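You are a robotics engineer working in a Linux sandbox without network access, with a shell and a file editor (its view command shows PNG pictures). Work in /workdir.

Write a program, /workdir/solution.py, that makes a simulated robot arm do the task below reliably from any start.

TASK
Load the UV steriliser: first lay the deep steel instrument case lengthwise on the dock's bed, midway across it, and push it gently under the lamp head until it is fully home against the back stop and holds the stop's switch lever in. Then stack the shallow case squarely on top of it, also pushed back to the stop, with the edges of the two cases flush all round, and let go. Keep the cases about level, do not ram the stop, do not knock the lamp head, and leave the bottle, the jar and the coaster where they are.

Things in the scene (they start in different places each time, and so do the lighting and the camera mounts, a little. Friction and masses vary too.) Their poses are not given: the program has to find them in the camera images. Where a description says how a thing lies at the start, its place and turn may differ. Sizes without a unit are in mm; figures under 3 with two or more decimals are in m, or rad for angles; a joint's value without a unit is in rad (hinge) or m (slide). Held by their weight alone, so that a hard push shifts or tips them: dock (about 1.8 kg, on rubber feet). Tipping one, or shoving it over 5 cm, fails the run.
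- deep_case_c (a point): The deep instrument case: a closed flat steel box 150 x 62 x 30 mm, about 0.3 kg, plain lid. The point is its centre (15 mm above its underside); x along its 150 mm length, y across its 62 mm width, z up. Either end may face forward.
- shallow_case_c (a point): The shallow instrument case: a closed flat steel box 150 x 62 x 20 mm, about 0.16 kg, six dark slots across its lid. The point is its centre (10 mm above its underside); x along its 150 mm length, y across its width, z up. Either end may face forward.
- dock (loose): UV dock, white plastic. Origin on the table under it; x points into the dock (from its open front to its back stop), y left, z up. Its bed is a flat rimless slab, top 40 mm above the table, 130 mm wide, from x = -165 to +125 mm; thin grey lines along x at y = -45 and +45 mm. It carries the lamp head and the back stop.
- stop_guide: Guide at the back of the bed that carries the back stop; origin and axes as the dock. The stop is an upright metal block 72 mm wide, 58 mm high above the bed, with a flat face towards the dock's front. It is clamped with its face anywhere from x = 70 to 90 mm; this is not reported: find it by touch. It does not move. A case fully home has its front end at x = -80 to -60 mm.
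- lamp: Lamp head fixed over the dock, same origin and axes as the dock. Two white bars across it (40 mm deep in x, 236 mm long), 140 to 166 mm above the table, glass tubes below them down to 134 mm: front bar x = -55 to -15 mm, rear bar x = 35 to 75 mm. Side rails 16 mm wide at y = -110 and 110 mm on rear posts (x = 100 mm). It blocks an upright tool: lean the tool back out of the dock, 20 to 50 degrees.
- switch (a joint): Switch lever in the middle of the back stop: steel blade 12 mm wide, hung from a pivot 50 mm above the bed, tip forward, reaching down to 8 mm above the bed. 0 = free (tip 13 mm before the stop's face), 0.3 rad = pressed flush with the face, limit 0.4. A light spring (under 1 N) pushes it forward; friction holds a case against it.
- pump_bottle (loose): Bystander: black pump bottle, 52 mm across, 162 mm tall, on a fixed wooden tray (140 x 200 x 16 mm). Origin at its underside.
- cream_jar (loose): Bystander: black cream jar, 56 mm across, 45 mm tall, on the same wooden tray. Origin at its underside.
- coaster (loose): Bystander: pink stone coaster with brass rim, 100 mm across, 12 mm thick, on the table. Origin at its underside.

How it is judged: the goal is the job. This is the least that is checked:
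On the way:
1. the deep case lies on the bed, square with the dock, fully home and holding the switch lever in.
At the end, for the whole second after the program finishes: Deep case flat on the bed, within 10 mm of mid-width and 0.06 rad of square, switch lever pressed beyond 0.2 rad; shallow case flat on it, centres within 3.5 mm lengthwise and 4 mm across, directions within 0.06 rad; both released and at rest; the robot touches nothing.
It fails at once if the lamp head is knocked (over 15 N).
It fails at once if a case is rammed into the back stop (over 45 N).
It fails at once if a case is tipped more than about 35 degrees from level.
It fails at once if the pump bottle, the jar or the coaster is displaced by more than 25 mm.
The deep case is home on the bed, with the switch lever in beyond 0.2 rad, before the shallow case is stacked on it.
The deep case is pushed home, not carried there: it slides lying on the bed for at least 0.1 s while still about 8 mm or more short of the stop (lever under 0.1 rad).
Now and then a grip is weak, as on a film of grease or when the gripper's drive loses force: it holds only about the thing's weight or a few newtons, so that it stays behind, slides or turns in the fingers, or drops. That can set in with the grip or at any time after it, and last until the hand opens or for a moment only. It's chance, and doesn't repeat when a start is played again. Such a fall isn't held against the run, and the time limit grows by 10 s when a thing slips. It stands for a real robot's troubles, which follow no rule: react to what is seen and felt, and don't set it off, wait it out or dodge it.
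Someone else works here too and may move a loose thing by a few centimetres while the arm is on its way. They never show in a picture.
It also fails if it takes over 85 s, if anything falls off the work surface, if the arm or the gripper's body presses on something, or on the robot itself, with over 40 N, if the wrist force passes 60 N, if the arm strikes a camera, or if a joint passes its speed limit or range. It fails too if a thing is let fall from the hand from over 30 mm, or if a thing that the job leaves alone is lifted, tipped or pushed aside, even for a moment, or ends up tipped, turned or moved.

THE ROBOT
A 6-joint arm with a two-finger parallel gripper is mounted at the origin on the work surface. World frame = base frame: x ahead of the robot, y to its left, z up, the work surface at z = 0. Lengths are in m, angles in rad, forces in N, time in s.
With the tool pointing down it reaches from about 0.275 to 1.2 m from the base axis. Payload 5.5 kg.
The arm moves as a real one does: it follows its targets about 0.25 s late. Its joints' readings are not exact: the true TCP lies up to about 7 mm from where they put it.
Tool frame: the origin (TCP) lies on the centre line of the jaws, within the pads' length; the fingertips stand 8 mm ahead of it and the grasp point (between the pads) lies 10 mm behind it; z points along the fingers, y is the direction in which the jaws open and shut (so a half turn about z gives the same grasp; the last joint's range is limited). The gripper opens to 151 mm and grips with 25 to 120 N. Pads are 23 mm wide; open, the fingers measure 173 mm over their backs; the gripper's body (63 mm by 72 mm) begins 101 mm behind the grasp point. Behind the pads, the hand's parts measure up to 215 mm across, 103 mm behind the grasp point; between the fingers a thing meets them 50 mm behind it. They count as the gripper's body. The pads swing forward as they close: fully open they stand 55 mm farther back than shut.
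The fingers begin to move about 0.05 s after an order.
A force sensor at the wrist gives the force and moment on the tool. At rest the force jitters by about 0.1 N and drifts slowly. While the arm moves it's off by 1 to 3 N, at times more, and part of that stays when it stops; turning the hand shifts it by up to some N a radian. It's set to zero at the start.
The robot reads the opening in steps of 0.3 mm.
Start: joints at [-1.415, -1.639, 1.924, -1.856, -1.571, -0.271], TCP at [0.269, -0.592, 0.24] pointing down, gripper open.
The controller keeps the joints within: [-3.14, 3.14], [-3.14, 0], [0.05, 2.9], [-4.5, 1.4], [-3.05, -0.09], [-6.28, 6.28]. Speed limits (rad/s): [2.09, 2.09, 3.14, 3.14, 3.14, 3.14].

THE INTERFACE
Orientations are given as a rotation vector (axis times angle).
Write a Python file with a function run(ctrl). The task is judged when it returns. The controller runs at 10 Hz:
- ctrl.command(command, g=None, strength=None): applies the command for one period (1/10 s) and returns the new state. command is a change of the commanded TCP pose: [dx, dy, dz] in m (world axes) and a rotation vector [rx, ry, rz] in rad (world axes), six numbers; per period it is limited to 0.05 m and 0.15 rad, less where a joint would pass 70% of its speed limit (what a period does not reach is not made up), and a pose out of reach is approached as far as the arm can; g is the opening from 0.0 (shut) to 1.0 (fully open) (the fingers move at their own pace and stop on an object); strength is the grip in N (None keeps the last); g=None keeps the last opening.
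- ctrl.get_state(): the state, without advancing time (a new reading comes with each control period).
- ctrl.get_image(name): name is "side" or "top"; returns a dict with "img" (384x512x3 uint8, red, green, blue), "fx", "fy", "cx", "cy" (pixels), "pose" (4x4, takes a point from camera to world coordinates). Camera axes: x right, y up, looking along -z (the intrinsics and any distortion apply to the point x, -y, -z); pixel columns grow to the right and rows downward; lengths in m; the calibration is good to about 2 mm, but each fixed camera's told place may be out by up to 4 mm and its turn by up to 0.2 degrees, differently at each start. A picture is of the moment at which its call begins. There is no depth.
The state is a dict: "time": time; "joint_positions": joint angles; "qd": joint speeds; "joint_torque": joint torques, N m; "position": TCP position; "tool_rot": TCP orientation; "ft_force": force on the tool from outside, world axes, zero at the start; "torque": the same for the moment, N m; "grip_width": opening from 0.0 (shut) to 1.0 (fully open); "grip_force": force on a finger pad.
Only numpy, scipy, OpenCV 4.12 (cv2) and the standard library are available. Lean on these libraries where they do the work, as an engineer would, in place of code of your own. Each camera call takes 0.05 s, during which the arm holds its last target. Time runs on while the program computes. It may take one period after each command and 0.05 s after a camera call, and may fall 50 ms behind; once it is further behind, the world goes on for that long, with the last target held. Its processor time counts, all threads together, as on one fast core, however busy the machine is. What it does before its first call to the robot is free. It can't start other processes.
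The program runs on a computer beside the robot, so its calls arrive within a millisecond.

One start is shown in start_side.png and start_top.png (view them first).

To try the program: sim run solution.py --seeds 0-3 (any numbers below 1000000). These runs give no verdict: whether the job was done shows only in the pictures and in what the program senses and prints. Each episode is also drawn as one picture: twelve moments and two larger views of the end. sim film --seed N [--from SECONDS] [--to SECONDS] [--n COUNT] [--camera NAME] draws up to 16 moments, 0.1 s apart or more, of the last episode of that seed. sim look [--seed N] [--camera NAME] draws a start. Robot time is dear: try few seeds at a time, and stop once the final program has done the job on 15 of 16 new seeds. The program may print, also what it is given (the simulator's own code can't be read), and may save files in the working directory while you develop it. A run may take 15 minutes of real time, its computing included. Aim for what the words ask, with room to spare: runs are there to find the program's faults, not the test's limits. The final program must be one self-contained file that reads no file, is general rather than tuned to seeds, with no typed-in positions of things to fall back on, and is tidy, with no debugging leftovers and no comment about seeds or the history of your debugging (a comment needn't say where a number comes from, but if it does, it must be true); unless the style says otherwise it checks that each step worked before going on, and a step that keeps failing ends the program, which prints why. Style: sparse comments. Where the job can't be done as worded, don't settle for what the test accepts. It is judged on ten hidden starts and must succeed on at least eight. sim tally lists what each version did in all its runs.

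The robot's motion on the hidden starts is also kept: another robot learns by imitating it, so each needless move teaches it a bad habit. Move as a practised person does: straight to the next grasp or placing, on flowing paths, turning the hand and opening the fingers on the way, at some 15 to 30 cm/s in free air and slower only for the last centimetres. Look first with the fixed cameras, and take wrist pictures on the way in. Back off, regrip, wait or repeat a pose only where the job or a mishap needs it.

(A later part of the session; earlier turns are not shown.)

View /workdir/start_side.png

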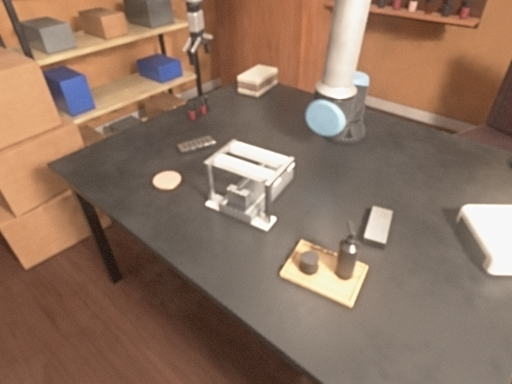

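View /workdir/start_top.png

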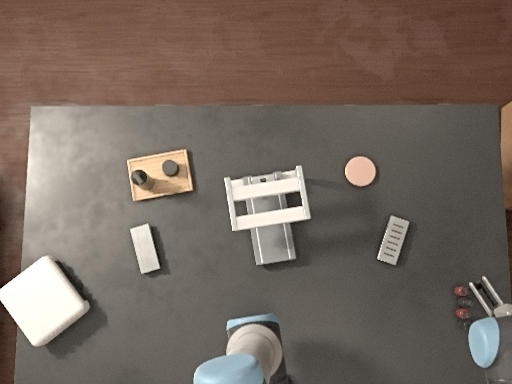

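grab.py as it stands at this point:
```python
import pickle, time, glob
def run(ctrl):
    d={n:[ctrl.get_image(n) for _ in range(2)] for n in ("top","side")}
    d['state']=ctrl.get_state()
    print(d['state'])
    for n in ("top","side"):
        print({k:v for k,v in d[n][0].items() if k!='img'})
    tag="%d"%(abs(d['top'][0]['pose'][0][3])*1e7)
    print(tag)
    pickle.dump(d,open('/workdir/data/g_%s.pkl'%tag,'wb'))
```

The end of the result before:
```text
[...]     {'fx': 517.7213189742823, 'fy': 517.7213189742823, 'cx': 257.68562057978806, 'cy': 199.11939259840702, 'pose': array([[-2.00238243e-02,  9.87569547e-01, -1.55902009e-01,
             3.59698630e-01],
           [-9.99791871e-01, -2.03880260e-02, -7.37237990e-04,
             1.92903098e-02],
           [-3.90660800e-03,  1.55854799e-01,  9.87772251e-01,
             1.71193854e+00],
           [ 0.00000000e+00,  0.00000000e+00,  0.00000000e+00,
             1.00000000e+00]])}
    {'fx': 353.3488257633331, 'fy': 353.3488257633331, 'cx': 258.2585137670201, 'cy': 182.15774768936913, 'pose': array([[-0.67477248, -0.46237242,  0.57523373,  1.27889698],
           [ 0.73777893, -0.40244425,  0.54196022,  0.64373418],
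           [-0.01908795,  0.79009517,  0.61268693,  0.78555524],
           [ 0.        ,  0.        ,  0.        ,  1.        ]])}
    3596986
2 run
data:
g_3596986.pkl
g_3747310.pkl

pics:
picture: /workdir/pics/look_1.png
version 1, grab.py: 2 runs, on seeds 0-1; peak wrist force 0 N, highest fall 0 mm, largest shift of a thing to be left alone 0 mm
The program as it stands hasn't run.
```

```bash
cd /workdir; sim run grab.py --seeds 2-9 | grep -E "^seed|^    [0-9]+$"; cat > v.py <<'E'
import pickle,glob,cv2,numpy as np,os
fs=sorted(glob.glob('data/g_*.pkl'),key=os.path.getmtime)
print(fs)
ds=[pickle.load(open(f,'rb')) for f in fs]
for n in('top','side'):
    im=[d[n][0]['img'][...,::-1] for d in ds][:9]
    cv2.imwrite(f'all_{n}.png',np.vstack([np.hstack(im[i:i+3]) for i in (0,3,6)]))
d=ds[0]
print(np.std(d['top'][0]['img'].astype(float)-d['top'][1]['img'])/1.414)
E
python3 v.py
```

View /workdir/pics/look_1.png

View /workdir/all_top.png

View /workdir/all_side.png

```text
seed 2: ran (1.5 s)
    3693747
seed 3: ran (1.5 s)
    3826371
seed 4: ran (1.5 s)
    3603445
seed 5: ran (1.5 s)
    3686134
seed 6: ran (1.5 s)
    3966644
seed 7: ran (1.5 s)
    3569977
seed 8: ran (1.5 s)
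    3906572
seed 9: ran (1.5 s)
    3677599
['data/g_3747310.pkl', 'data/g_3596986.pkl', 'data/g_3693747.pkl', 'data/g_3603445.pkl', 'data/g_3686134.pkl', 'data/g_3826371.pkl', 'data/g_3966644.pkl', 'data/g_3906572.pkl', 'data/g_3569977.pkl', 'data/g_3677599.pkl']
2.111354119236576
```

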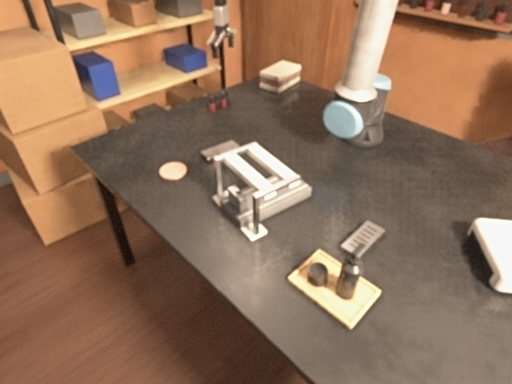

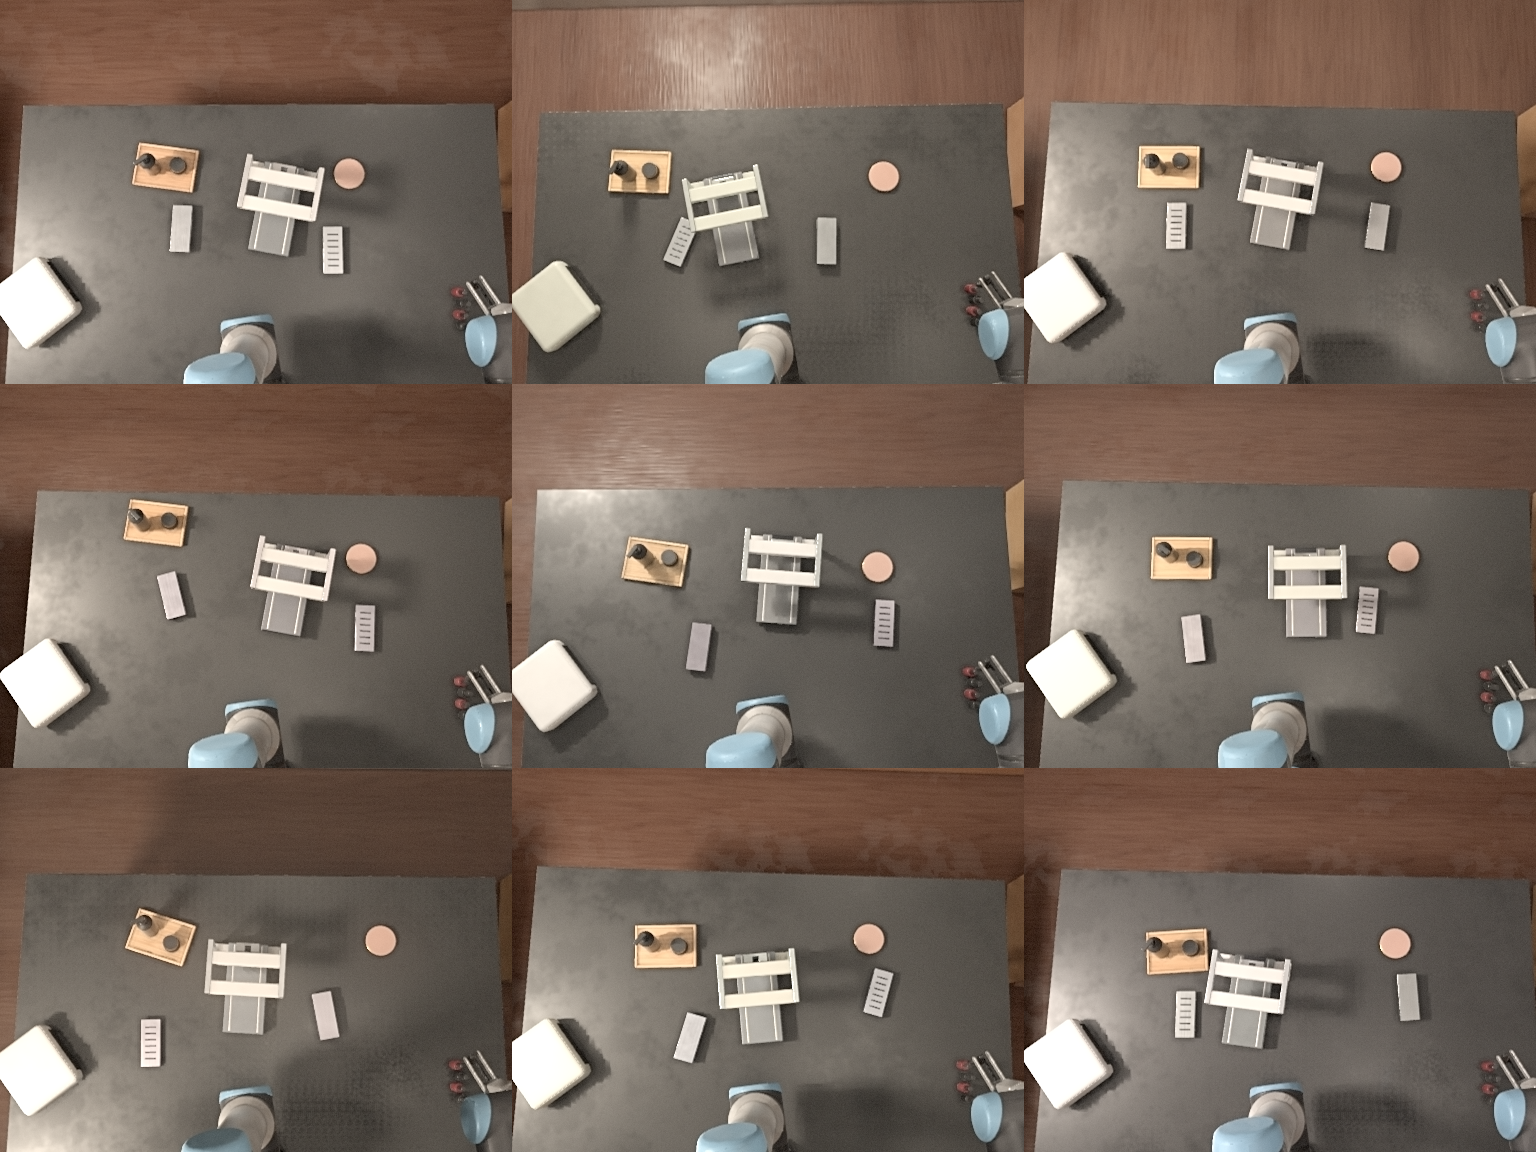

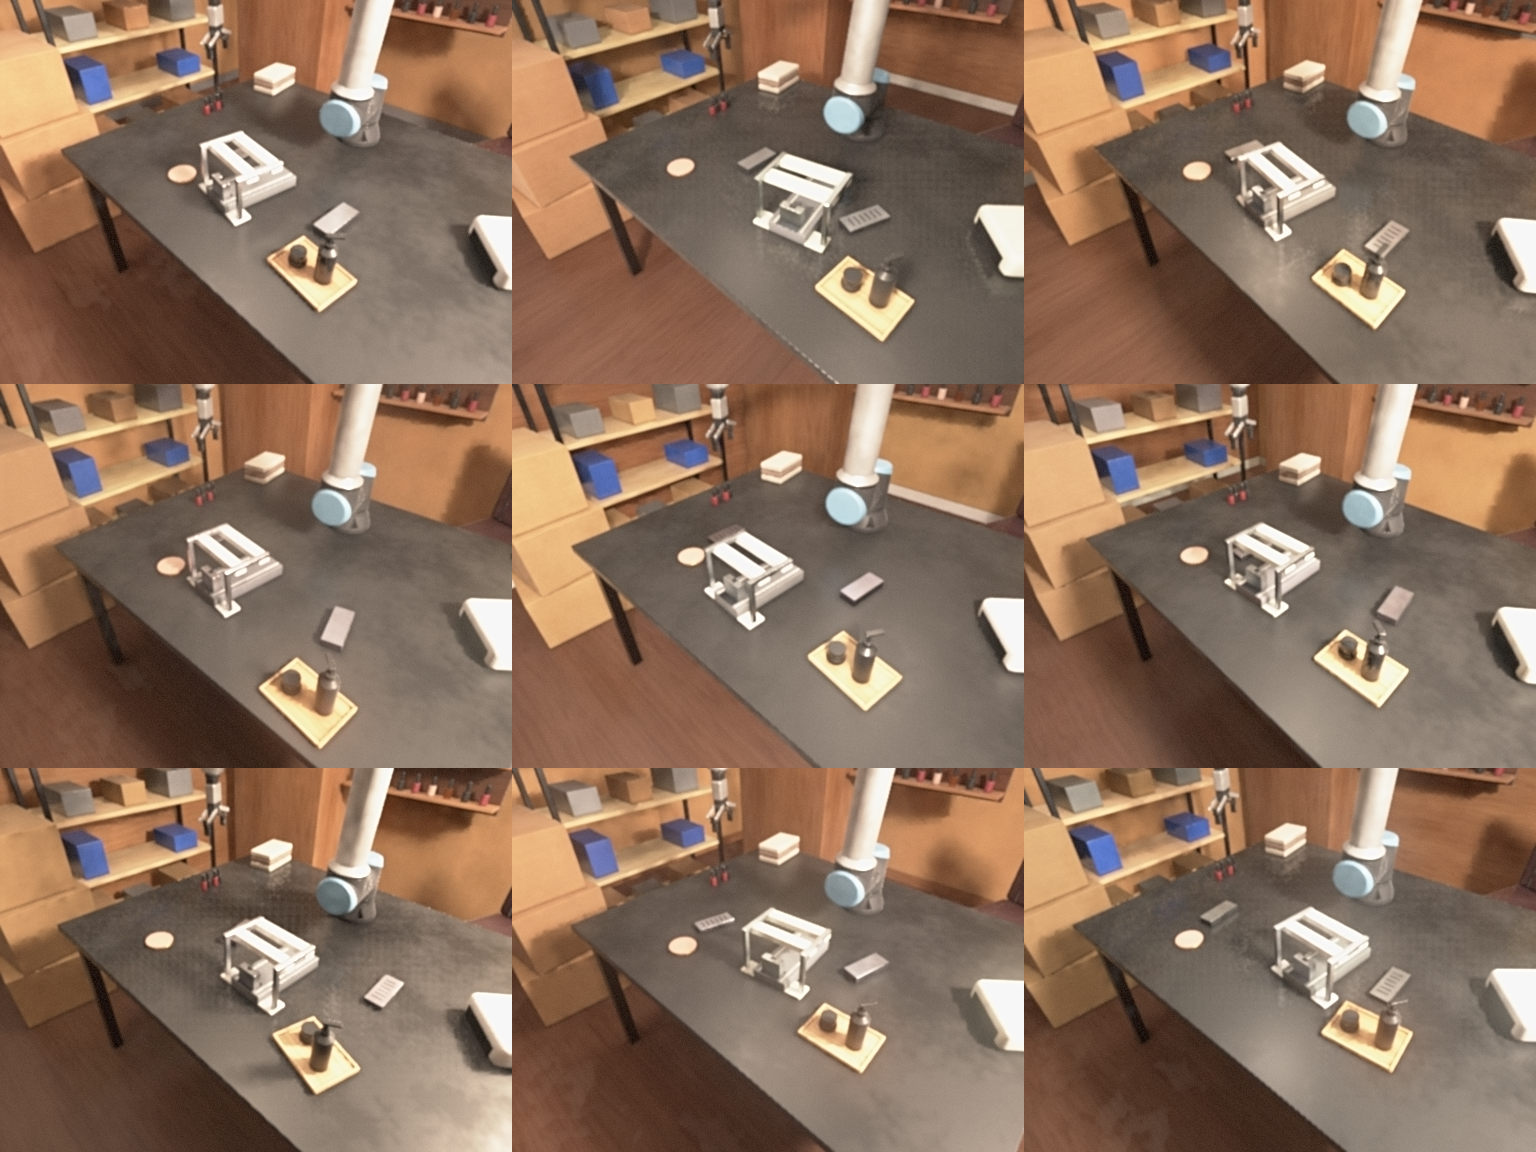

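```bash
cd /workdir; cat > v2.py <<'E'
import pickle,glob,cv2,numpy as np,os
tags=[3747310,3596986,3693747,3826371,3603445,3686134,3966644,3569977,3906572,3677599]
ds=[pickle.load(open(f'data/g_{t}.pkl','rb')) for t in tags]
def proj(c,P):
    T=c['pose'];q=(P-T[:3,3])@T[:3,:3]
    return np.stack([c['cx']+c['fx']*q[...,0]/-q[...,2],c['cy']+c['fy']*q[...,1]/q[...,2]],-1)
def ortho(c,z,x0=.3,x1=.9,y0=-.5,y1=.5,r=.001):
    X,Y=np.meshgrid(np.arange(x1,x0,-r),np.arange(y1,y0,-r),indexing='ij')
    uv=proj(c,np.stack([X,Y,X*0+z],-1)).astype(np.float32)
    return cv2.remap(c['img'][...,::-1],uv,None,cv2.INTER_CUBIC)
if __name__=='__main__':
    cv2.imwrite('z.png',np.vstack([ortho(ds[i]['top'][0],.03,r=.0007) for i in (0,1)]))
    cv2.imwrite('z2.png',np.vstack([cv2.resize(ds[i]['side'][0]['img'][110:270,150:410,::-1],None,fx=5,fy=5,interpolation=cv2.INTER_CUBIC) for i in (0,1)]))
E
python3 v2.py
```

View /workdir/z.png

View /workdir/z2.png

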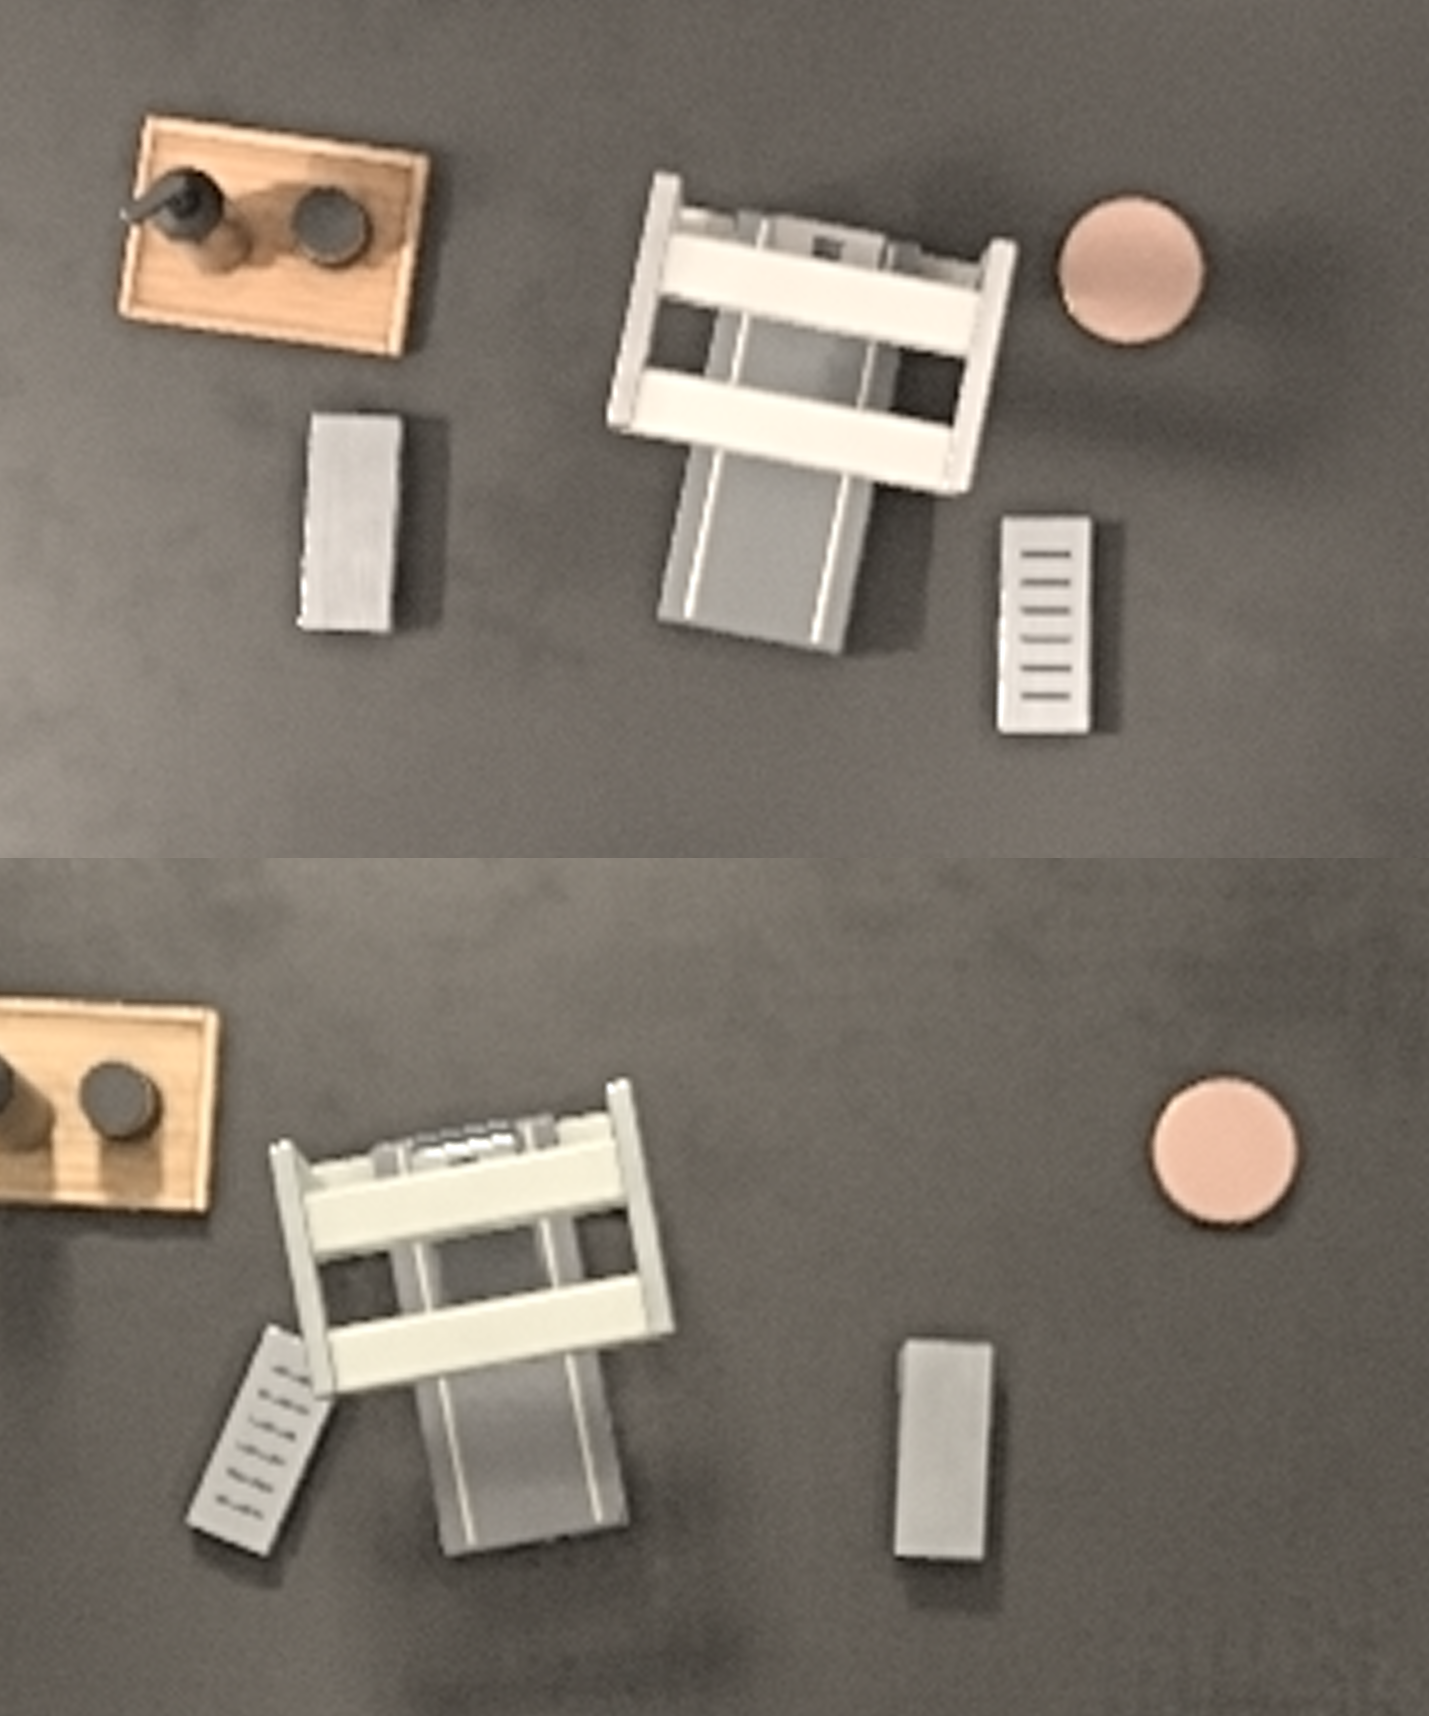

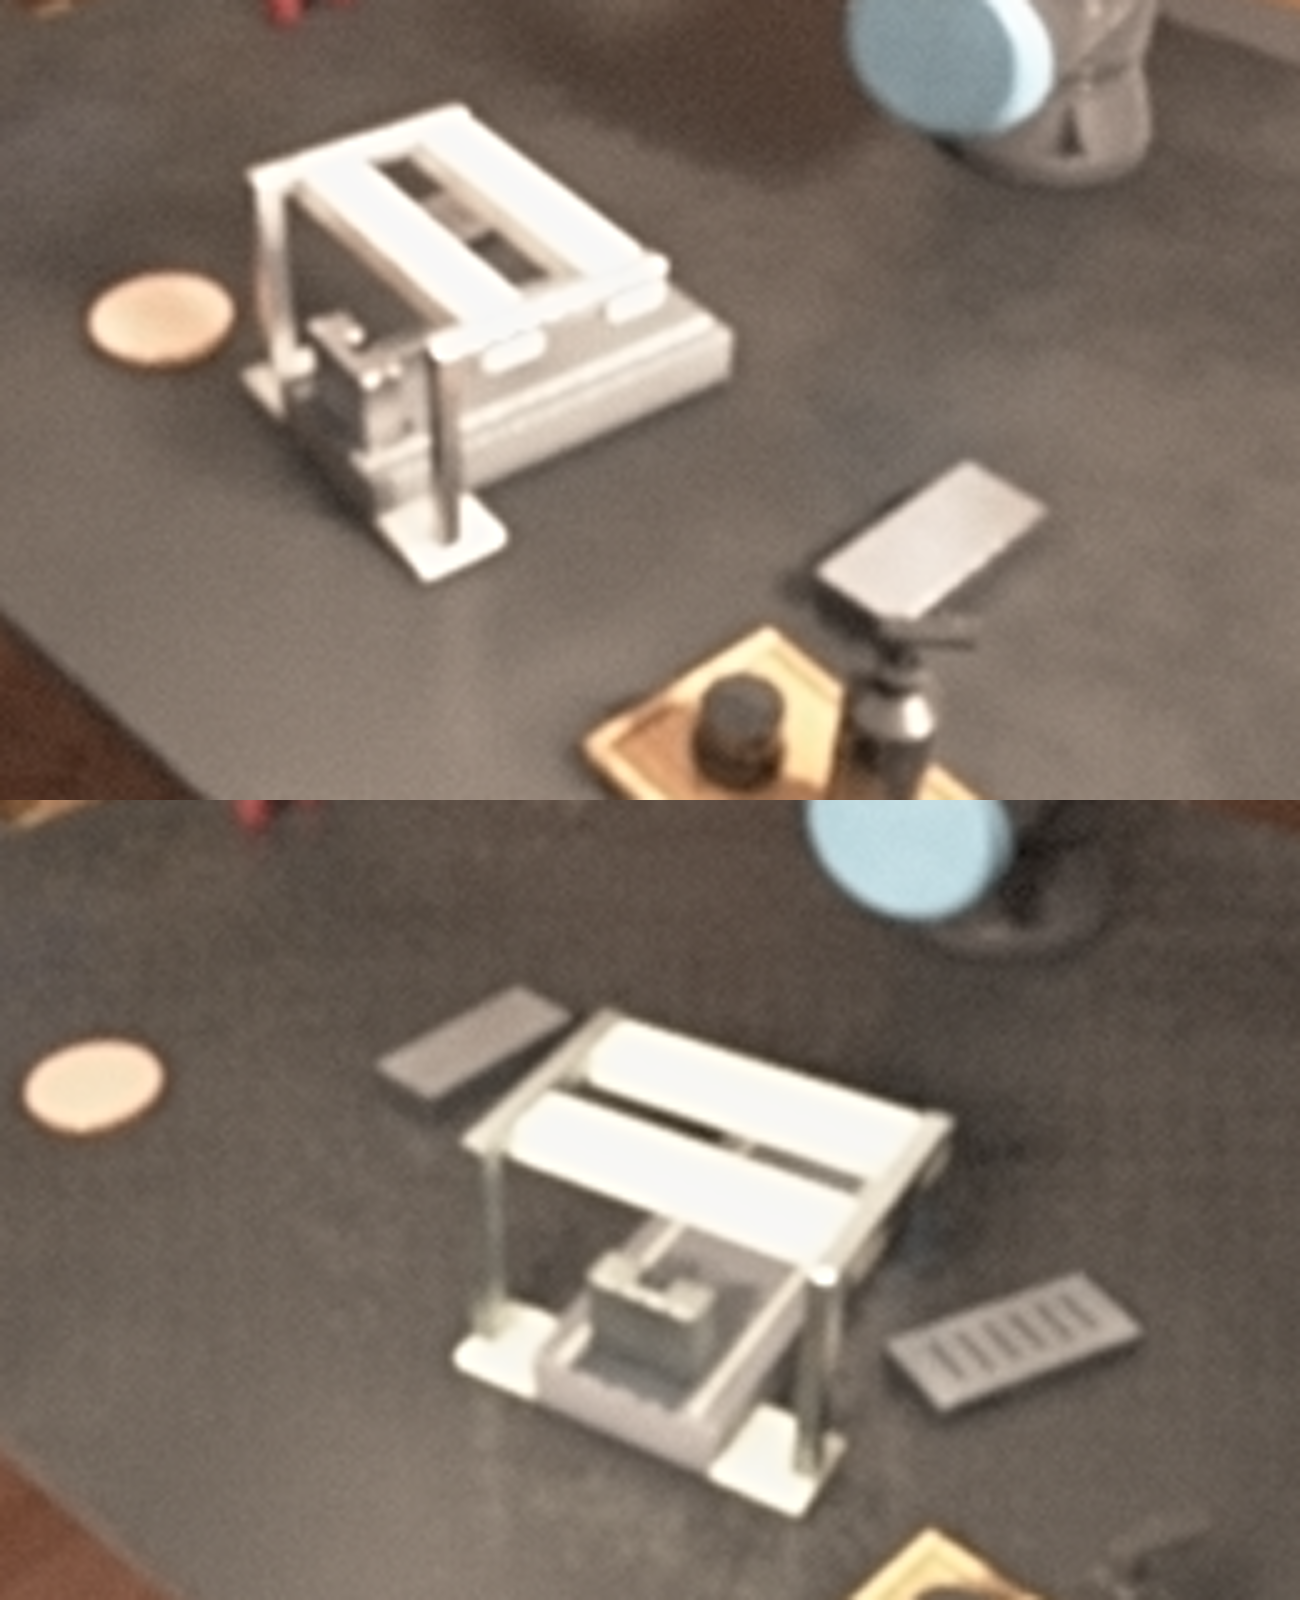

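```bash
cd /workdir; cat > kin.py <<'E'
import numpy as np
from scipy.spatial.transform import Rotation as R
from scipy.optimize import least_squares
D=[.1807,0,0,.17415,.11985,.11655];A=[0,-.6127,-.57155,0,0,0];AL=[np.pi/2,0,0,np.pi/2,-np.pi/2,0]
def fk(q,all=False):
    T=np.diag([-1.,-1,1,1]);o=[]
    for t,d,a,al in zip(q,D,A,AL):
        c,s,ca,sa=np.cos(t),np.sin(t),np.cos(al),np.sin(al)
        T=T@np.array([[c,-s*ca,s*sa,a*c],[s,c*ca,-c*sa,a*s],[0,sa,ca,d],[0,0,0,1]]);o.append(T)
    return o if all else T
if __name__=='__main__':
    T=fk([-1.41501096, -1.63869286,  1.92418531, -1.85629659, -1.57080197,-0.27099762]);print(T.round(4))
    print(R.from_rotvec([2.64149461e+00, -1.70060294e+00,0]).as_matrix().round(4))
E
python3 kin.py
cat > per0.py <<'E'
from v2 import *
import time
def rot(a): return np.array([[np.cos(a),-np.sin(a)],[np.sin(a),np.cos(a)]])
def plan(c,z,pose,xs,ys):
    X,Y=np.meshgrid(xs,ys,indexing='ij');P=np.stack([X,Y],-1)@rot(pose[2]).T+pose[:2]
    uv=proj(c,np.dstack([P,X*0+z])).astype(np.float32)
    return cv2.remap(c['img'],uv,None,cv2.INTER_CUBIC)
out=[]
for d in ds:
    c=d['top'][0];xs=np.arange(.3,1,.004);ys=np.arange(-.5,.5,.004)
    g=plan(c,.166,np.zeros(3),xs,ys).min(-1).astype(np.float32)
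    u=np.arange(-40,41)*.004;U=np.stack(np.meshgrid(u,u,indexing='ij'),-1);best=(-1,)
    for a in np.arange(-.6,.6,.01):
        x,y=np.moveaxis(U@rot(a),-1,0)
        t=((abs(y)<.118)&((abs(x+.035)<.02)|(abs(x-.055)<.02)))|((abs(abs(y)-.11)<.008)&(x>-.055)&(x<.108))
        r=cv2.matchTemplate(g,t.astype(np.float32),cv2.TM_CCOEFF_NORMED);i,j=np.unravel_index(r.argmax(),r.shape)
        best=max(best,(r.max(),xs[i+40],ys[j+40],a))
    print(np.round(best,3))
    u=np.arange(.15,-.2,-.0008);v=np.arange(.15,-.15,-.0008)
    out.append(np.vstack([plan(c,z,np.array(best[1:]),u,v) for z in(.166,.04)])[...,::-1])
cv2.imwrite('z.png',np.vstack([np.hstack(out[:5]),np.hstack(out[5:])]))
E
python3 per0.py
```

View /workdir/z.png

```text
[[-0.9103 -0.4139 -0.      0.2693]
 [-0.4139  0.9103 -0.     -0.5921]
 [ 0.     -0.     -1.      0.5145]
 [ 0.      0.      0.      1.    ]]
[[ 0.4139 -0.9103 -0.    ]
 [-0.9103 -0.4139 -0.    ]
 [ 0.      0.     -1.    ]]
[ 0.785  0.616 -0.056 -0.2  ]
[0.76  0.588 0.152 0.19 ]
[ 0.806  0.64   0.02  -0.17 ]
[ 0.777  0.6   -0.044  0.03 ]
[ 0.804  0.628 -0.076 -0.18 ]
[ 0.845  0.652 -0.024 -0.08 ]
[ 0.763  0.58   0.04  -0.05 ]
[ 0.763  0.532  0.132 -0.1  ]
[0.751 0.544 0.036 0.12 ]
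[0.804 0.64  0.    0.12 ]
```

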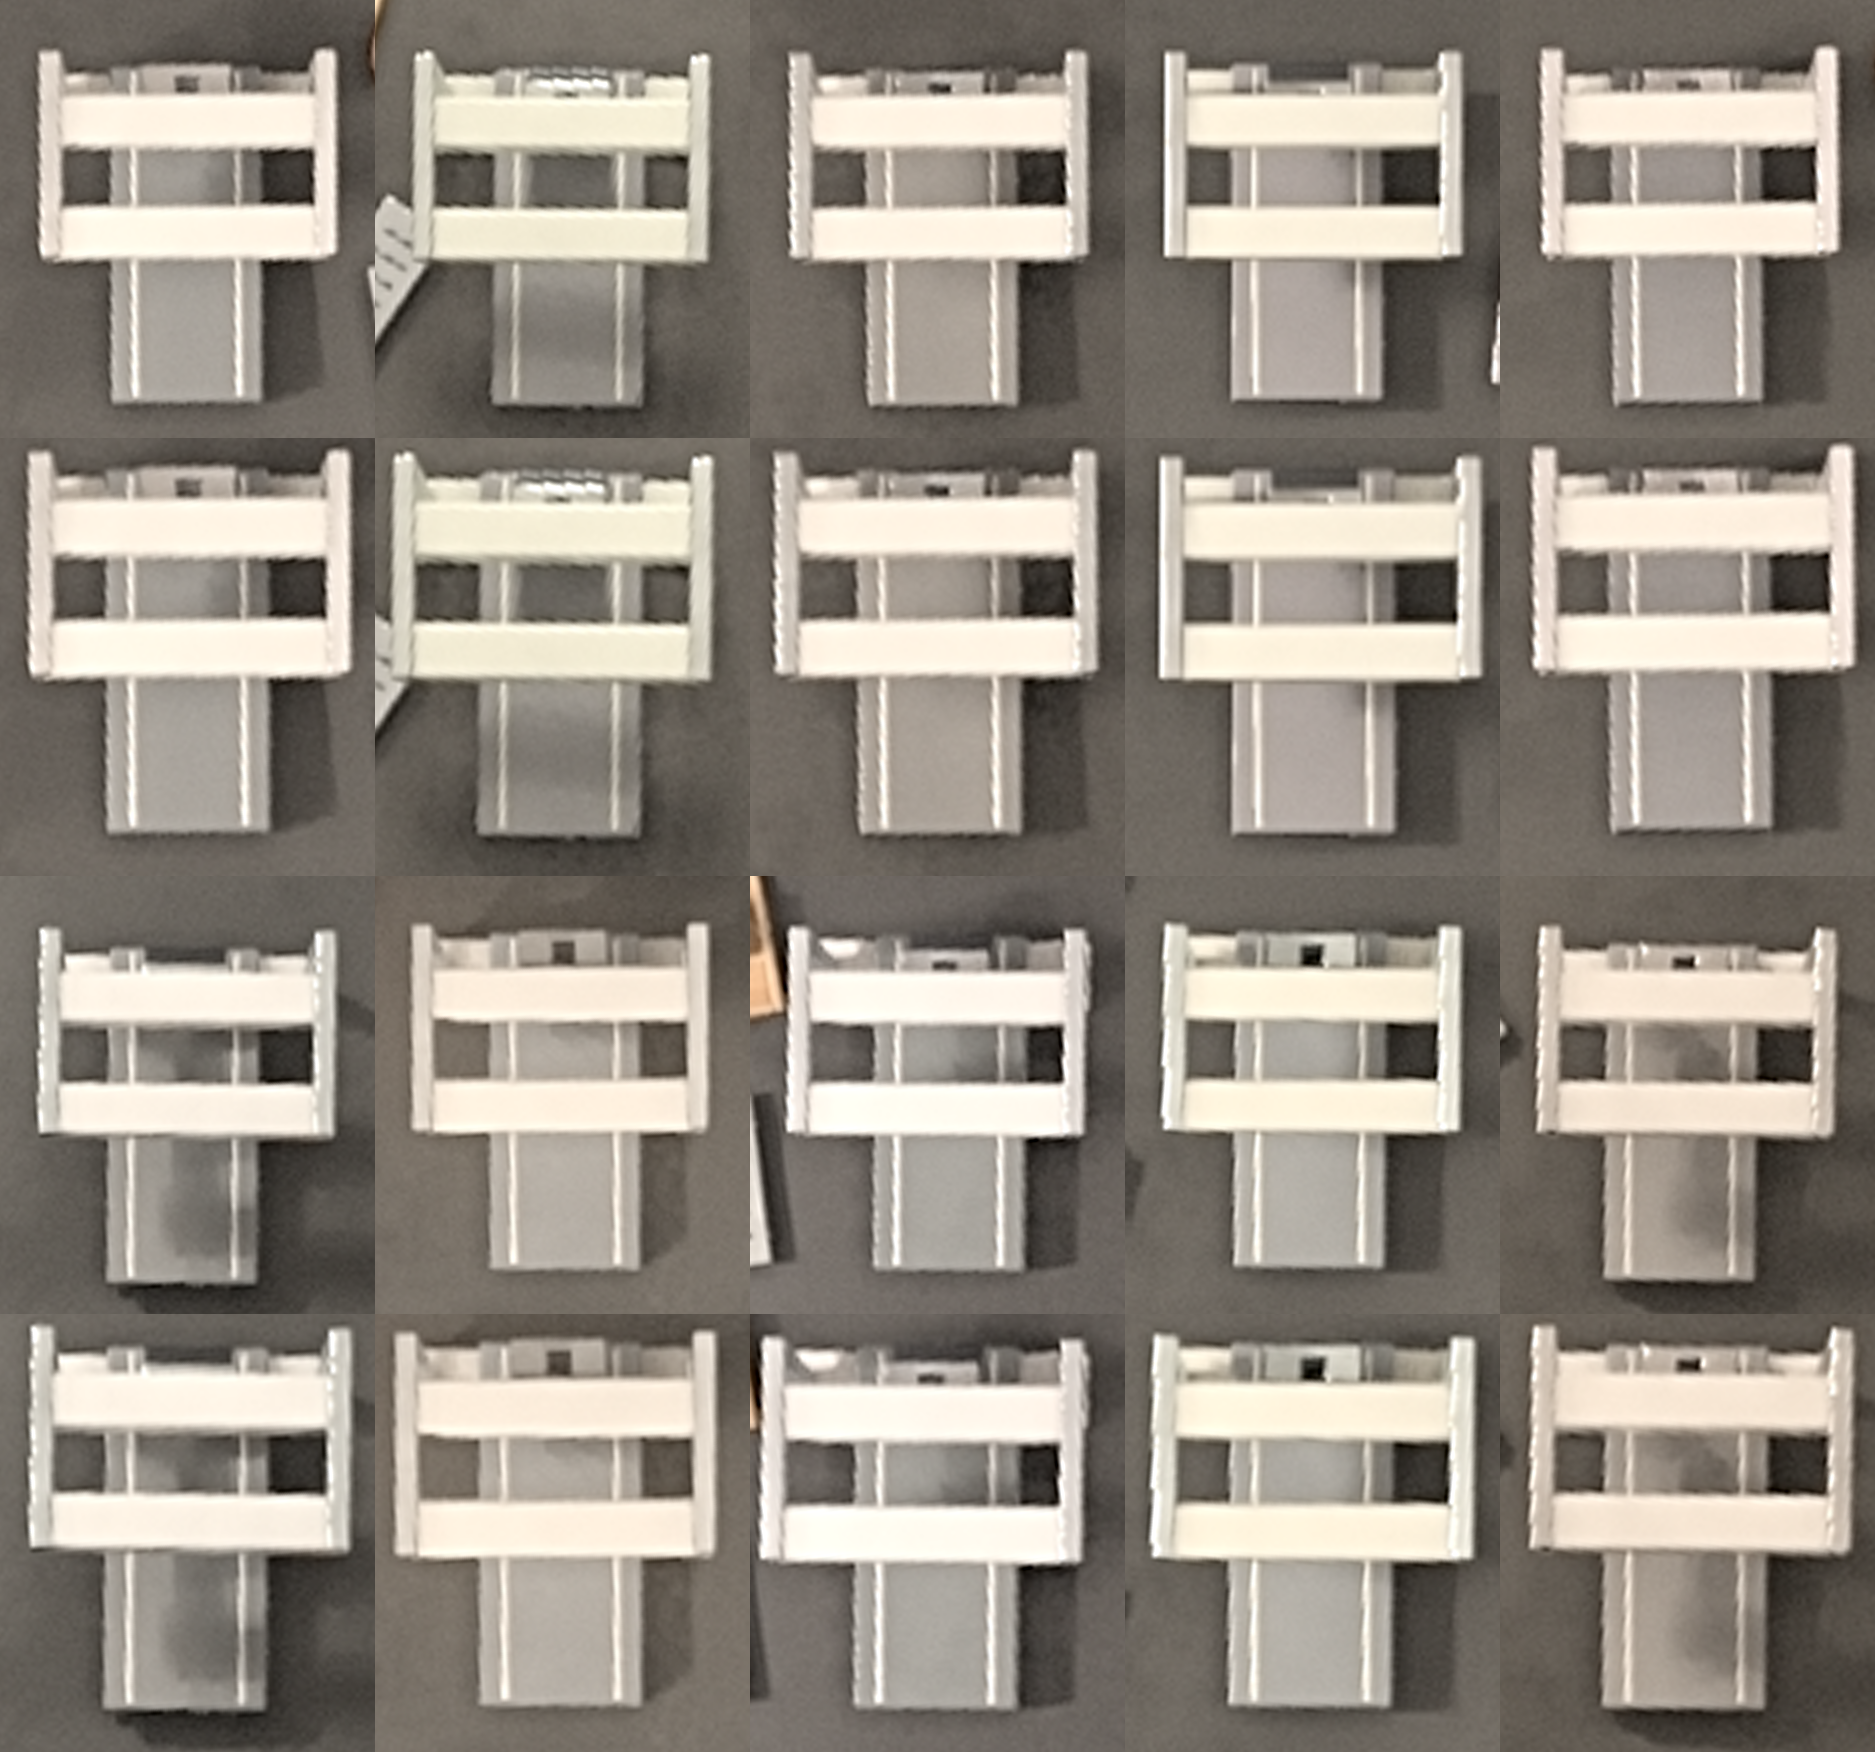

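```bash
cd /workdir; cat > exp1.py <<'E'
import numpy as np,pickle
from scipy.spatial.transform import Rotation as R
def run(ctrl):
    np.set_printoptions(precision=2,suppress=True,linewidth=200)
    s=ctrl.get_state();p=s['position'].copy();r=R.from_rotvec(s['tool_rot'])
    tag="%d"%(abs(ctrl.get_image('top')['pose'][0][3])*1e7);L=[];I=[]
    def step(pn,rn,g=None):
        nonlocal p,r
        s=ctrl.command(np.r_[pn-p,(rn*r.inv()).as_rotvec()],g);p,r=pn,rn;L.append((p.copy(),s));return s
    def move(P,Q,n,g=None):
        p0,r0=p,r;w=(Q*r0.inv()).as_rotvec()
        for i in range(1,n+1):
            u=.5-.5*np.cos(np.pi*i/n);step(p0+u*(np.array(P)-p0),R.from_rotvec(u*w)*r0,g)
    Q=R.from_euler('y',-22,degrees=True)*R.from_euler('x',np.pi)
    move([.33,-.36,.05],Q,16,.09/.151)
    for i in range(5):step(p,r)
    I.append([ctrl.get_image(n) for n in('top','side')]+[ctrl.get_state()])
    for w,z in((.062,.014),(.03,.018)):
        move([.33,-.36,z],Q,6,w/.151)
        for i in range(5):s=step(p,r)
        f0=s['ft_force']
        for i in range(40):
            s=step(p-[0,0,.0007],r)
            if s['ft_force'][2]-f0[2]>3:break
        print('touch',w,s['position']*1e3,s['ft_force']-f0)
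        step(s['position'],r)
        for i in range(3):step(p,r)
    move([.33,-.36,.03],Q,4)
    pickle.dump((L,I),open(f'/workdir/data/e_{tag}.pkl','wb'))
E
sim run exp1.py --seeds 0-3; python3 - <<'E'
import pickle,numpy as np
np.set_printoptions(precision=2,suppress=True,linewidth=200)
L,I=pickle.load(open('/workdir/data/e_3747310.pkl','rb'))
for p,s in L:print(round(s['time'],2),p*1e3,s['position']*1e3,s['ft_force'],s['torque'],round(s['grip_width']*151,1),s['grip_force'])
E
```

```text
seed 0: ran (8.85 s)
  peaks (forces smoothed over 0.04 s; joint_speed as a share of its limit): {'wrist_N': 54.13, 'joint_speed': 0.38}
  printed:
    touch 0.062 [ 330.07 -360.23    8.9 ] [-4.81  7.29 15.61]
    touch 0.03 [ 330.07 -360.2    13.55] [-3.1   4.73 11.92]
seed 1: ran (8.85 s)
  peaks (forces smoothed over 0.04 s; joint_speed as a share of its limit): {'wrist_N': 53.51, 'joint_speed': 0.38}
  printed:
    touch 0.062 [ 330.07 -360.23    8.9 ] [-4.79  7.73 16.23]
    touch 0.03 [ 330.06 -360.19   13.55] [-2.87  4.63 11.81]
seed 2: ran (8.85 s)
  peaks (forces smoothed over 0.04 s; joint_speed as a share of its limit): {'wrist_N': 55.26, 'joint_speed': 0.38}
  printed:
    touch 0.062 [ 330.06 -360.25    8.91] [-4.78  7.37 15.98]
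    touch 0.03 [ 330.05 -360.19   13.55] [-2.48  4.54 11.12]
seed 3: ran (8.85 s)
  peaks (forces smoothed over 0.04 s; joint_speed as a share of its limit): {'wrist_N': 53.6, 'joint_speed': 0.38}
  printed:
    touch 0.062 [ 330.06 -360.23    8.9 ] [-5.19  7.38 16.42]
    touch 0.03 [ 330.05 -360.18   13.54] [-3.44  5.   12.72]
seed 0 drawn, picture: /workdir/pics/film_14_0.png
seed 1 drawn, picture: /workdir/pics/film_14_1.png
seed 2 drawn, picture: /workdir/pics/film_14_2.png
seed 3 drawn, picture: /workdir/pics/film_14_3.png
4 run
0.15 [ 269.65 -589.47  238.17] [ 269.1  -591.65  239.98] [ 0.01 -0.05  0.16] [-0.03  0.01  0.  ] 146.7 0.0
0.25 [ 271.38 -582.88  232.77] [ 269.33 -590.87  239.3 ] [-0.03 -0.49  0.16] [-0.09  0.01 -0.  ] 134.4 0.0
0.35 [ 274.2  -572.17  223.99] [ 270.11 -587.99  236.91] [-0.23  0.38  1.21] [-0.12  0.02 -0.  ] 118.7 0.0
0.45 [ 277.99 -557.77  212.17] [ 271.68 -582.11  232.04] [ 0.21 -0.75  1.21] [-0.12  0.06 -0.01] 100.0 0.0
0.55 [ 282.6  -540.21  197.78] [ 274.16 -572.75  224.35] [-0.31 -0.17 -0.95] [-0.07  0.1  -0.  ] 90.0 0.0
0.65 [ 287.87 -520.18  181.35] [ 277.51 -560.    213.89] [-0.59  1.01  0.76] [-0.03  0.15 -0.  ] 90.0 0.0
0.75 [ 293.59 -498.45  163.53] [ 281.61 -544.13  200.8 ] [-2.57 -1.76  1.35] [ 0.04  0.23 -0.  ] 90.0 0.0
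0.85 [ 299.53 -475.85  145.  ] [ 286.38 -525.69  185.62] [ 0.19 -1.95  0.63] [ 0.08  0.33 -0.01] 90.0 0.0
0.95 [ 305.47 -453.25  126.47] [ 291.61 -505.35  168.85] [-1.21 -1.38 -1.01] [ 0.14  0.46 -0.  ] 90.0 0.0
1.05 [ 311.19 -431.52  108.64] [ 297.11 -483.87  151.12] [-0.39  0.47  0.45] [0.17 0.57 0.  ] 90.0 0.0
1.15 [ 316.46 -411.49   92.22] [ 302.69 -462.06  133.12] [ 0.45  0.3  -0.21] [0.18 0.71 0.01] 90.0 0.0
1.25 [ 321.08 -393.93   77.82] [ 308.21 -440.82  115.61] [-1.08  0.39 -0.09] [0.19 0.82 0.01] 90.0 0.0
1.35 [ 324.86 -379.52   66.01] [ 313.42 -420.93   99.24] [-1.46  1.79 -2.72] [0.2  0.94 0.02] 90.0 0.0
1.45 [ 327.68 -368.82   57.23] [ 318.13 -403.15   84.68] [-0.68 -1.16 -0.83] [0.17 1.04 0.03] 90.0 0.0
1.55 [ 329.41 -362.23   51.83] [ 322.14 -388.19   72.51] [-0.94  1.42 -0.54] [0.16 1.12 0.04] 90.0 0.0
1.65 [ 330. -360.   50.] [ 325.26 -376.61   63.16] [-0.04  1.38  0.03] [0.14 1.16 0.04] 90.0 0.0
1.75 [ 330. -360.   50.] [ 327.43 -368.79   56.92] [-0.46  1.21 -1.4 ] [0.11 1.21 0.05] 90.0 0.0
1.85 [ 330. -360.   50.] [ 328.7  -364.37   53.41] [-0.13  0.04 -0.94] [0.06 1.21 0.02] 90.0 0.0
1.95 [ 330. -360.   50.] [ 329.37 -362.09   51.63] [ 0.23  0.21 -0.78] [0.04 1.21 0.01] 90.0 0.0
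2.05 [ 330. -360.   50.] [ 329.7  -360.99   50.76] [-0.08  0.22 -0.67] [0.01 1.21 0.01] 90.0 0.0
2.15 [ 330. -360.   50.] [ 329.87 -360.46   50.36] [-0.77  0.31 -0.99] [0.01 1.22 0.  ] 90.0 0.0
2.35 [ 330.   -360.     47.59] [ 329.98 -360.15   50.03] [-0.61 -0.   -0.79] [-0.02  1.22  0.  ] 83.5 0.0
2.45 [ 330. -360.   41.] [ 330.   -360.13   49.06] [-0.79  0.4  -0.53] [-0.    1.21  0.01] 67.6 0.0
2.55 [ 330. -360.   32.] [ 330.01 -360.22   46.17] [-0.67 -0.12  0.1 ] [-0.    1.18  0.  ] 62.0 0.0
2.65 [ 330. -360.   23.] [ 330.03 -360.31   40.84] [-0.09 -0.16  0.14] [-0.01  1.19 -0.  ] 62.0 0.0
2.75 [ 330.   -360.     16.41] [ 330.02 -360.27   33.74] [-0.29  0.52 -1.  ] [-0.02  1.22  0.01] 62.0 0.0
2.85 [ 330. -360.   14.] [ 330.01 -360.19   26.53] [-0.45 -0.91 -0.07] [-0.01  1.24  0.  ] 62.0 0.0
2.95 [ 330. -360.   14.] [ 329.99 -360.08   20.9 ] [-0.01  0.13 -0.14] [0.01 1.24 0.01] 62.0 0.0
3.05 [ 330. -360.   14.] [ 330.   -360.01   17.47] [-0.28 -0.29 -0.3 ] [ 0.    1.22 -0.  ] 62.0 0.0
3.15 [ 330. -360.   14.] [ 330.   -359.99   15.68] [-0.17 -0.19 -0.83] [-0.01  1.23  0.  ] 62.0 0.0
3.25 [ 330. -360.   14.] [ 330.01 -359.99   14.81] [-0.25 -0.35 -0.2 ] [-0.01  1.21 -0.  ] 62.0 0.0
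3.35 [ 330. -360.   14.] [ 330.02 -359.99   14.37] [-0.5  -0.36 -0.07] [-0.01  1.21  0.  ] 62.0 0.0
3.45 [ 330.  -360.    13.3] [ 330.01 -360.03   14.17] [-0.61 -0.19 -0.09] [0.   1.22 0.  ] 62.0 0.0
3.55 [ 330.  -360.    12.6] [ 330.01 -360.02   13.85] [-0.59 -0.21 -0.22] [0.   1.22 0.  ] 62.0 0.0
3.65 [ 330.  -360.    11.9] [ 330.   -360.04   13.37] [-0.81 -0.13 -0.42] [-0.    1.22  0.  ] 62.0 0.0
3.75 [ 330.  -360.    11.2] [ 330.02 -359.98   12.75] [-0.67 -0.04 -0.6 ] [-0.02  1.23  0.01] 62.0 0.0
3.85 [ 330.  -360.    10.5] [ 330.01 -360.02   12.14] [-0.55 -0.29 -0.24] [-0.02  1.22  0.  ] 62.0 0.0
3.95 [ 330.  -360.     9.8] [ 330.01 -360.02   11.47] [-0.8   0.03 -0.35] [-0.    1.22  0.01] 62.0 0.0
4.05 [ 330.  -360.     9.1] [ 330.02 -360.     10.77] [-0.78  0.05 -0.23] [-0.    1.22  0.02] 62.0 0.0
4.15 [ 330.  -360.     8.4] [ 330.   -360.02   10.08] [-0.73  0.01 -0.23] [-0.    1.22  0.01] 62.0 0.0
4.25 [ 330.  -360.     7.7] [ 330.01 -360.04    9.39] [-0.61  0.08  1.28] [0.01 1.08 0.02] 62.0 0.6855112267658114
4.35 [ 330. -360.    7.] [ 330.07 -360.23    8.9 ] [-5.31  6.93 15.54] [2.27 0.75 0.9 ] 62.0 8.073352144856472
4.45 [ 330.07 -360.23    8.9 ] [ 330.15 -360.47    8.63] [-12.85  18.19  35.85] [6.04 0.73 2.33] 62.0 18.280859416954627
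4.55 [ 330.07 -360.23    8.9 ] [ 330.17 -360.47    8.74] [-10.87  16.29  29.63] [5.37 0.91 2.06] 62.0 15.045926123966638
4.65 [ 330.07 -360.23    8.9 ] [ 330.16 -360.39    8.87] [-7.62 11.61 20.23] [3.82 0.97 1.45] 62.0 10.371343202859862
4.75 [ 330.07 -360.23    8.9 ] [ 330.17 -360.29    8.94] [-5.96  8.9  15.49] [3.01 0.99 1.15] 62.0 7.8866952122189105
4.85 [ 330.07 -360.22    9.51] [ 330.06 -361.69    9.77] [-7.26 -8.2  20.03] [-2.79  0.89 -1.11] 55.9 9.949876342434436
4.95 [ 330.06 -360.18   11.18] [ 330.5  -363.84   11.71] [-10.02   2.75  51.68] [ 1.04 -2.42  0.33] 40.5 26.08309386530891
5.05 [ 330.04 -360.12   13.45] [ 330.8  -364.12   12.93] [-4.19  1.52 39.75] [ 0.68 -3.13  0.29] 30.7 20.186912650242448
5.15 [ 330.02 -360.06   15.73] [ 330.64 -362.94   13.36] [ 2.12 -6.74 10.29] [-2.33 -1.7  -0.88] 30.2 5.64758877557324
5.25 [ 330.01 -360.02   17.39] [ 330.2  -361.35   13.88] [-0.61 -2.42  1.3 ] [-0.49  0.95 -0.17] 29.9 0.679426146671176
5.35 [ 330. -360.   18.] [ 330.02 -360.2    14.88] [-0.58  0.12 -0.16] [0.01 1.23 0.01] 29.9 0.0
5.45 [ 330. -360.   18.] [ 330.02 -360.11   16.27] [-0.78 -0.31 -0.07] [-0.02  1.21  0.  ] 29.9 0.0
5.55 [ 330. -360.   18.] [ 330.03 -360.09   17.15] [-0.56 -0.19  0.01] [-0.    1.22  0.01] 29.9 0.0
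5.65 [ 330. -360.   18.] [ 330.02 -360.07   17.59] [-0.86 -0.15 -0.29] [-0.01  1.22  0.  ] 29.9 0.0
5.75 [ 330. -360.   18.] [ 330.02 -360.03   17.81] [-0.5  -0.39 -0.5 ] [-0.01  1.22  0.01] 29.9 0.0
5.85 [ 330. -360.   18.] [ 330.01 -360.03   17.92] [-0.57 -0.26 -0.55] [-0.01  1.22 -0.  ] 29.9 0.0
5.95 [ 330.  -360.    17.3] [ 330.02 -360.03   17.96] [-0.43 -0.26 -0.48] [-0.01  1.21  0.01] 29.9 0.0
6.05 [ 330.  -360.    16.6] [ 330.   -360.04   17.76] [-0.64 -0.2  -0.38] [-0.    1.22  0.01] 29.9 0.0
6.15 [ 330.  -360.    15.9] [ 330.01 -360.03   17.32] [-0.57 -0.05 -0.48] [-0.01  1.22  0.  ] 29.9 0.0
6.25 [ 330.  -360.    15.2] [ 330.02 -360.03   16.77] [-0.68 -0.25 -0.5 ] [-0.02  1.22  0.  ] 29.9 0.0
6.35 [ 330.  -360.    14.5] [ 330.01 -360.01   16.12] [-0.53 -0.02 -0.28] [-0.    1.22  0.  ] 29.9 0.0
6.45 [ 330.  -360.    13.8] [ 330.02 -360.     15.45] [-0.54  0.07 -0.39] [0.   1.22 0.  ] 29.9 0.0
6.55 [ 330.  -360.    13.1] [ 330.01 -360.01   14.76] [-0.82 -0.35 -0.38] [-0.01  1.22  0.  ] 29.9 0.0
6.65 [ 330.  -360.    12.4] [ 330.01 -360.01   14.08] [-0.46 -0.06 -0.27] [0.   1.21 0.01] 29.9 0.04643996158847585
6.75 [ 330.  -360.    11.7] [ 330.07 -360.2    13.55] [-3.67  4.47 11.37] [1.54 0.79 0.59] 29.9 5.77289378241403
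6.85 [ 330.07 -360.2    13.55] [ 330.13 -360.45   13.27] [-10.92  14.39  30.82] [5.21 0.78 1.98] 29.9 15.574999746313551
6.95 [ 330.07 -360.2    13.55] [ 330.15 -360.44   13.36] [-9.52 13.02 25.09] [4.66 0.94 1.77] 29.9 12.660290157109557
7.05 [ 330.07 -360.2    13.55] [ 330.14 -360.34   13.49] [-6.29  8.68 16.1 ] [3.12 1.   1.18] 29.9 8.17667377876063
7.15 [ 330.07 -360.2    13.55] [ 330.14 -360.28   13.57] [-4.81  6.87 11.68] [2.41 1.03 0.91] 29.9 6.031042662507389
7.25 [ 330.06 -360.17   15.96] [ 330.13 -360.22   13.69] [-3.06  4.64  6.6 ] [1.59 1.04 0.61] 29.9 3.6765597695739416
7.35 [ 330.03 -360.1    21.78] [ 330.09 -360.11   14.47] [-0.41  0.   -0.51] [-0.01  1.25  0.01] 29.9 0.0
7.45 [ 330.01 -360.03   27.59] [ 330.05 -360.08   17.03] [-0.68  0.26 -0.93] [-0.02  1.24 -0.  ] 29.9 0.0
7.55 [ 330. -360.   30.] [ 330.04 -360.13   21.03] [ 0.06  0.35 -0.45] [0.   1.21 0.01] 29.9 0.0
```

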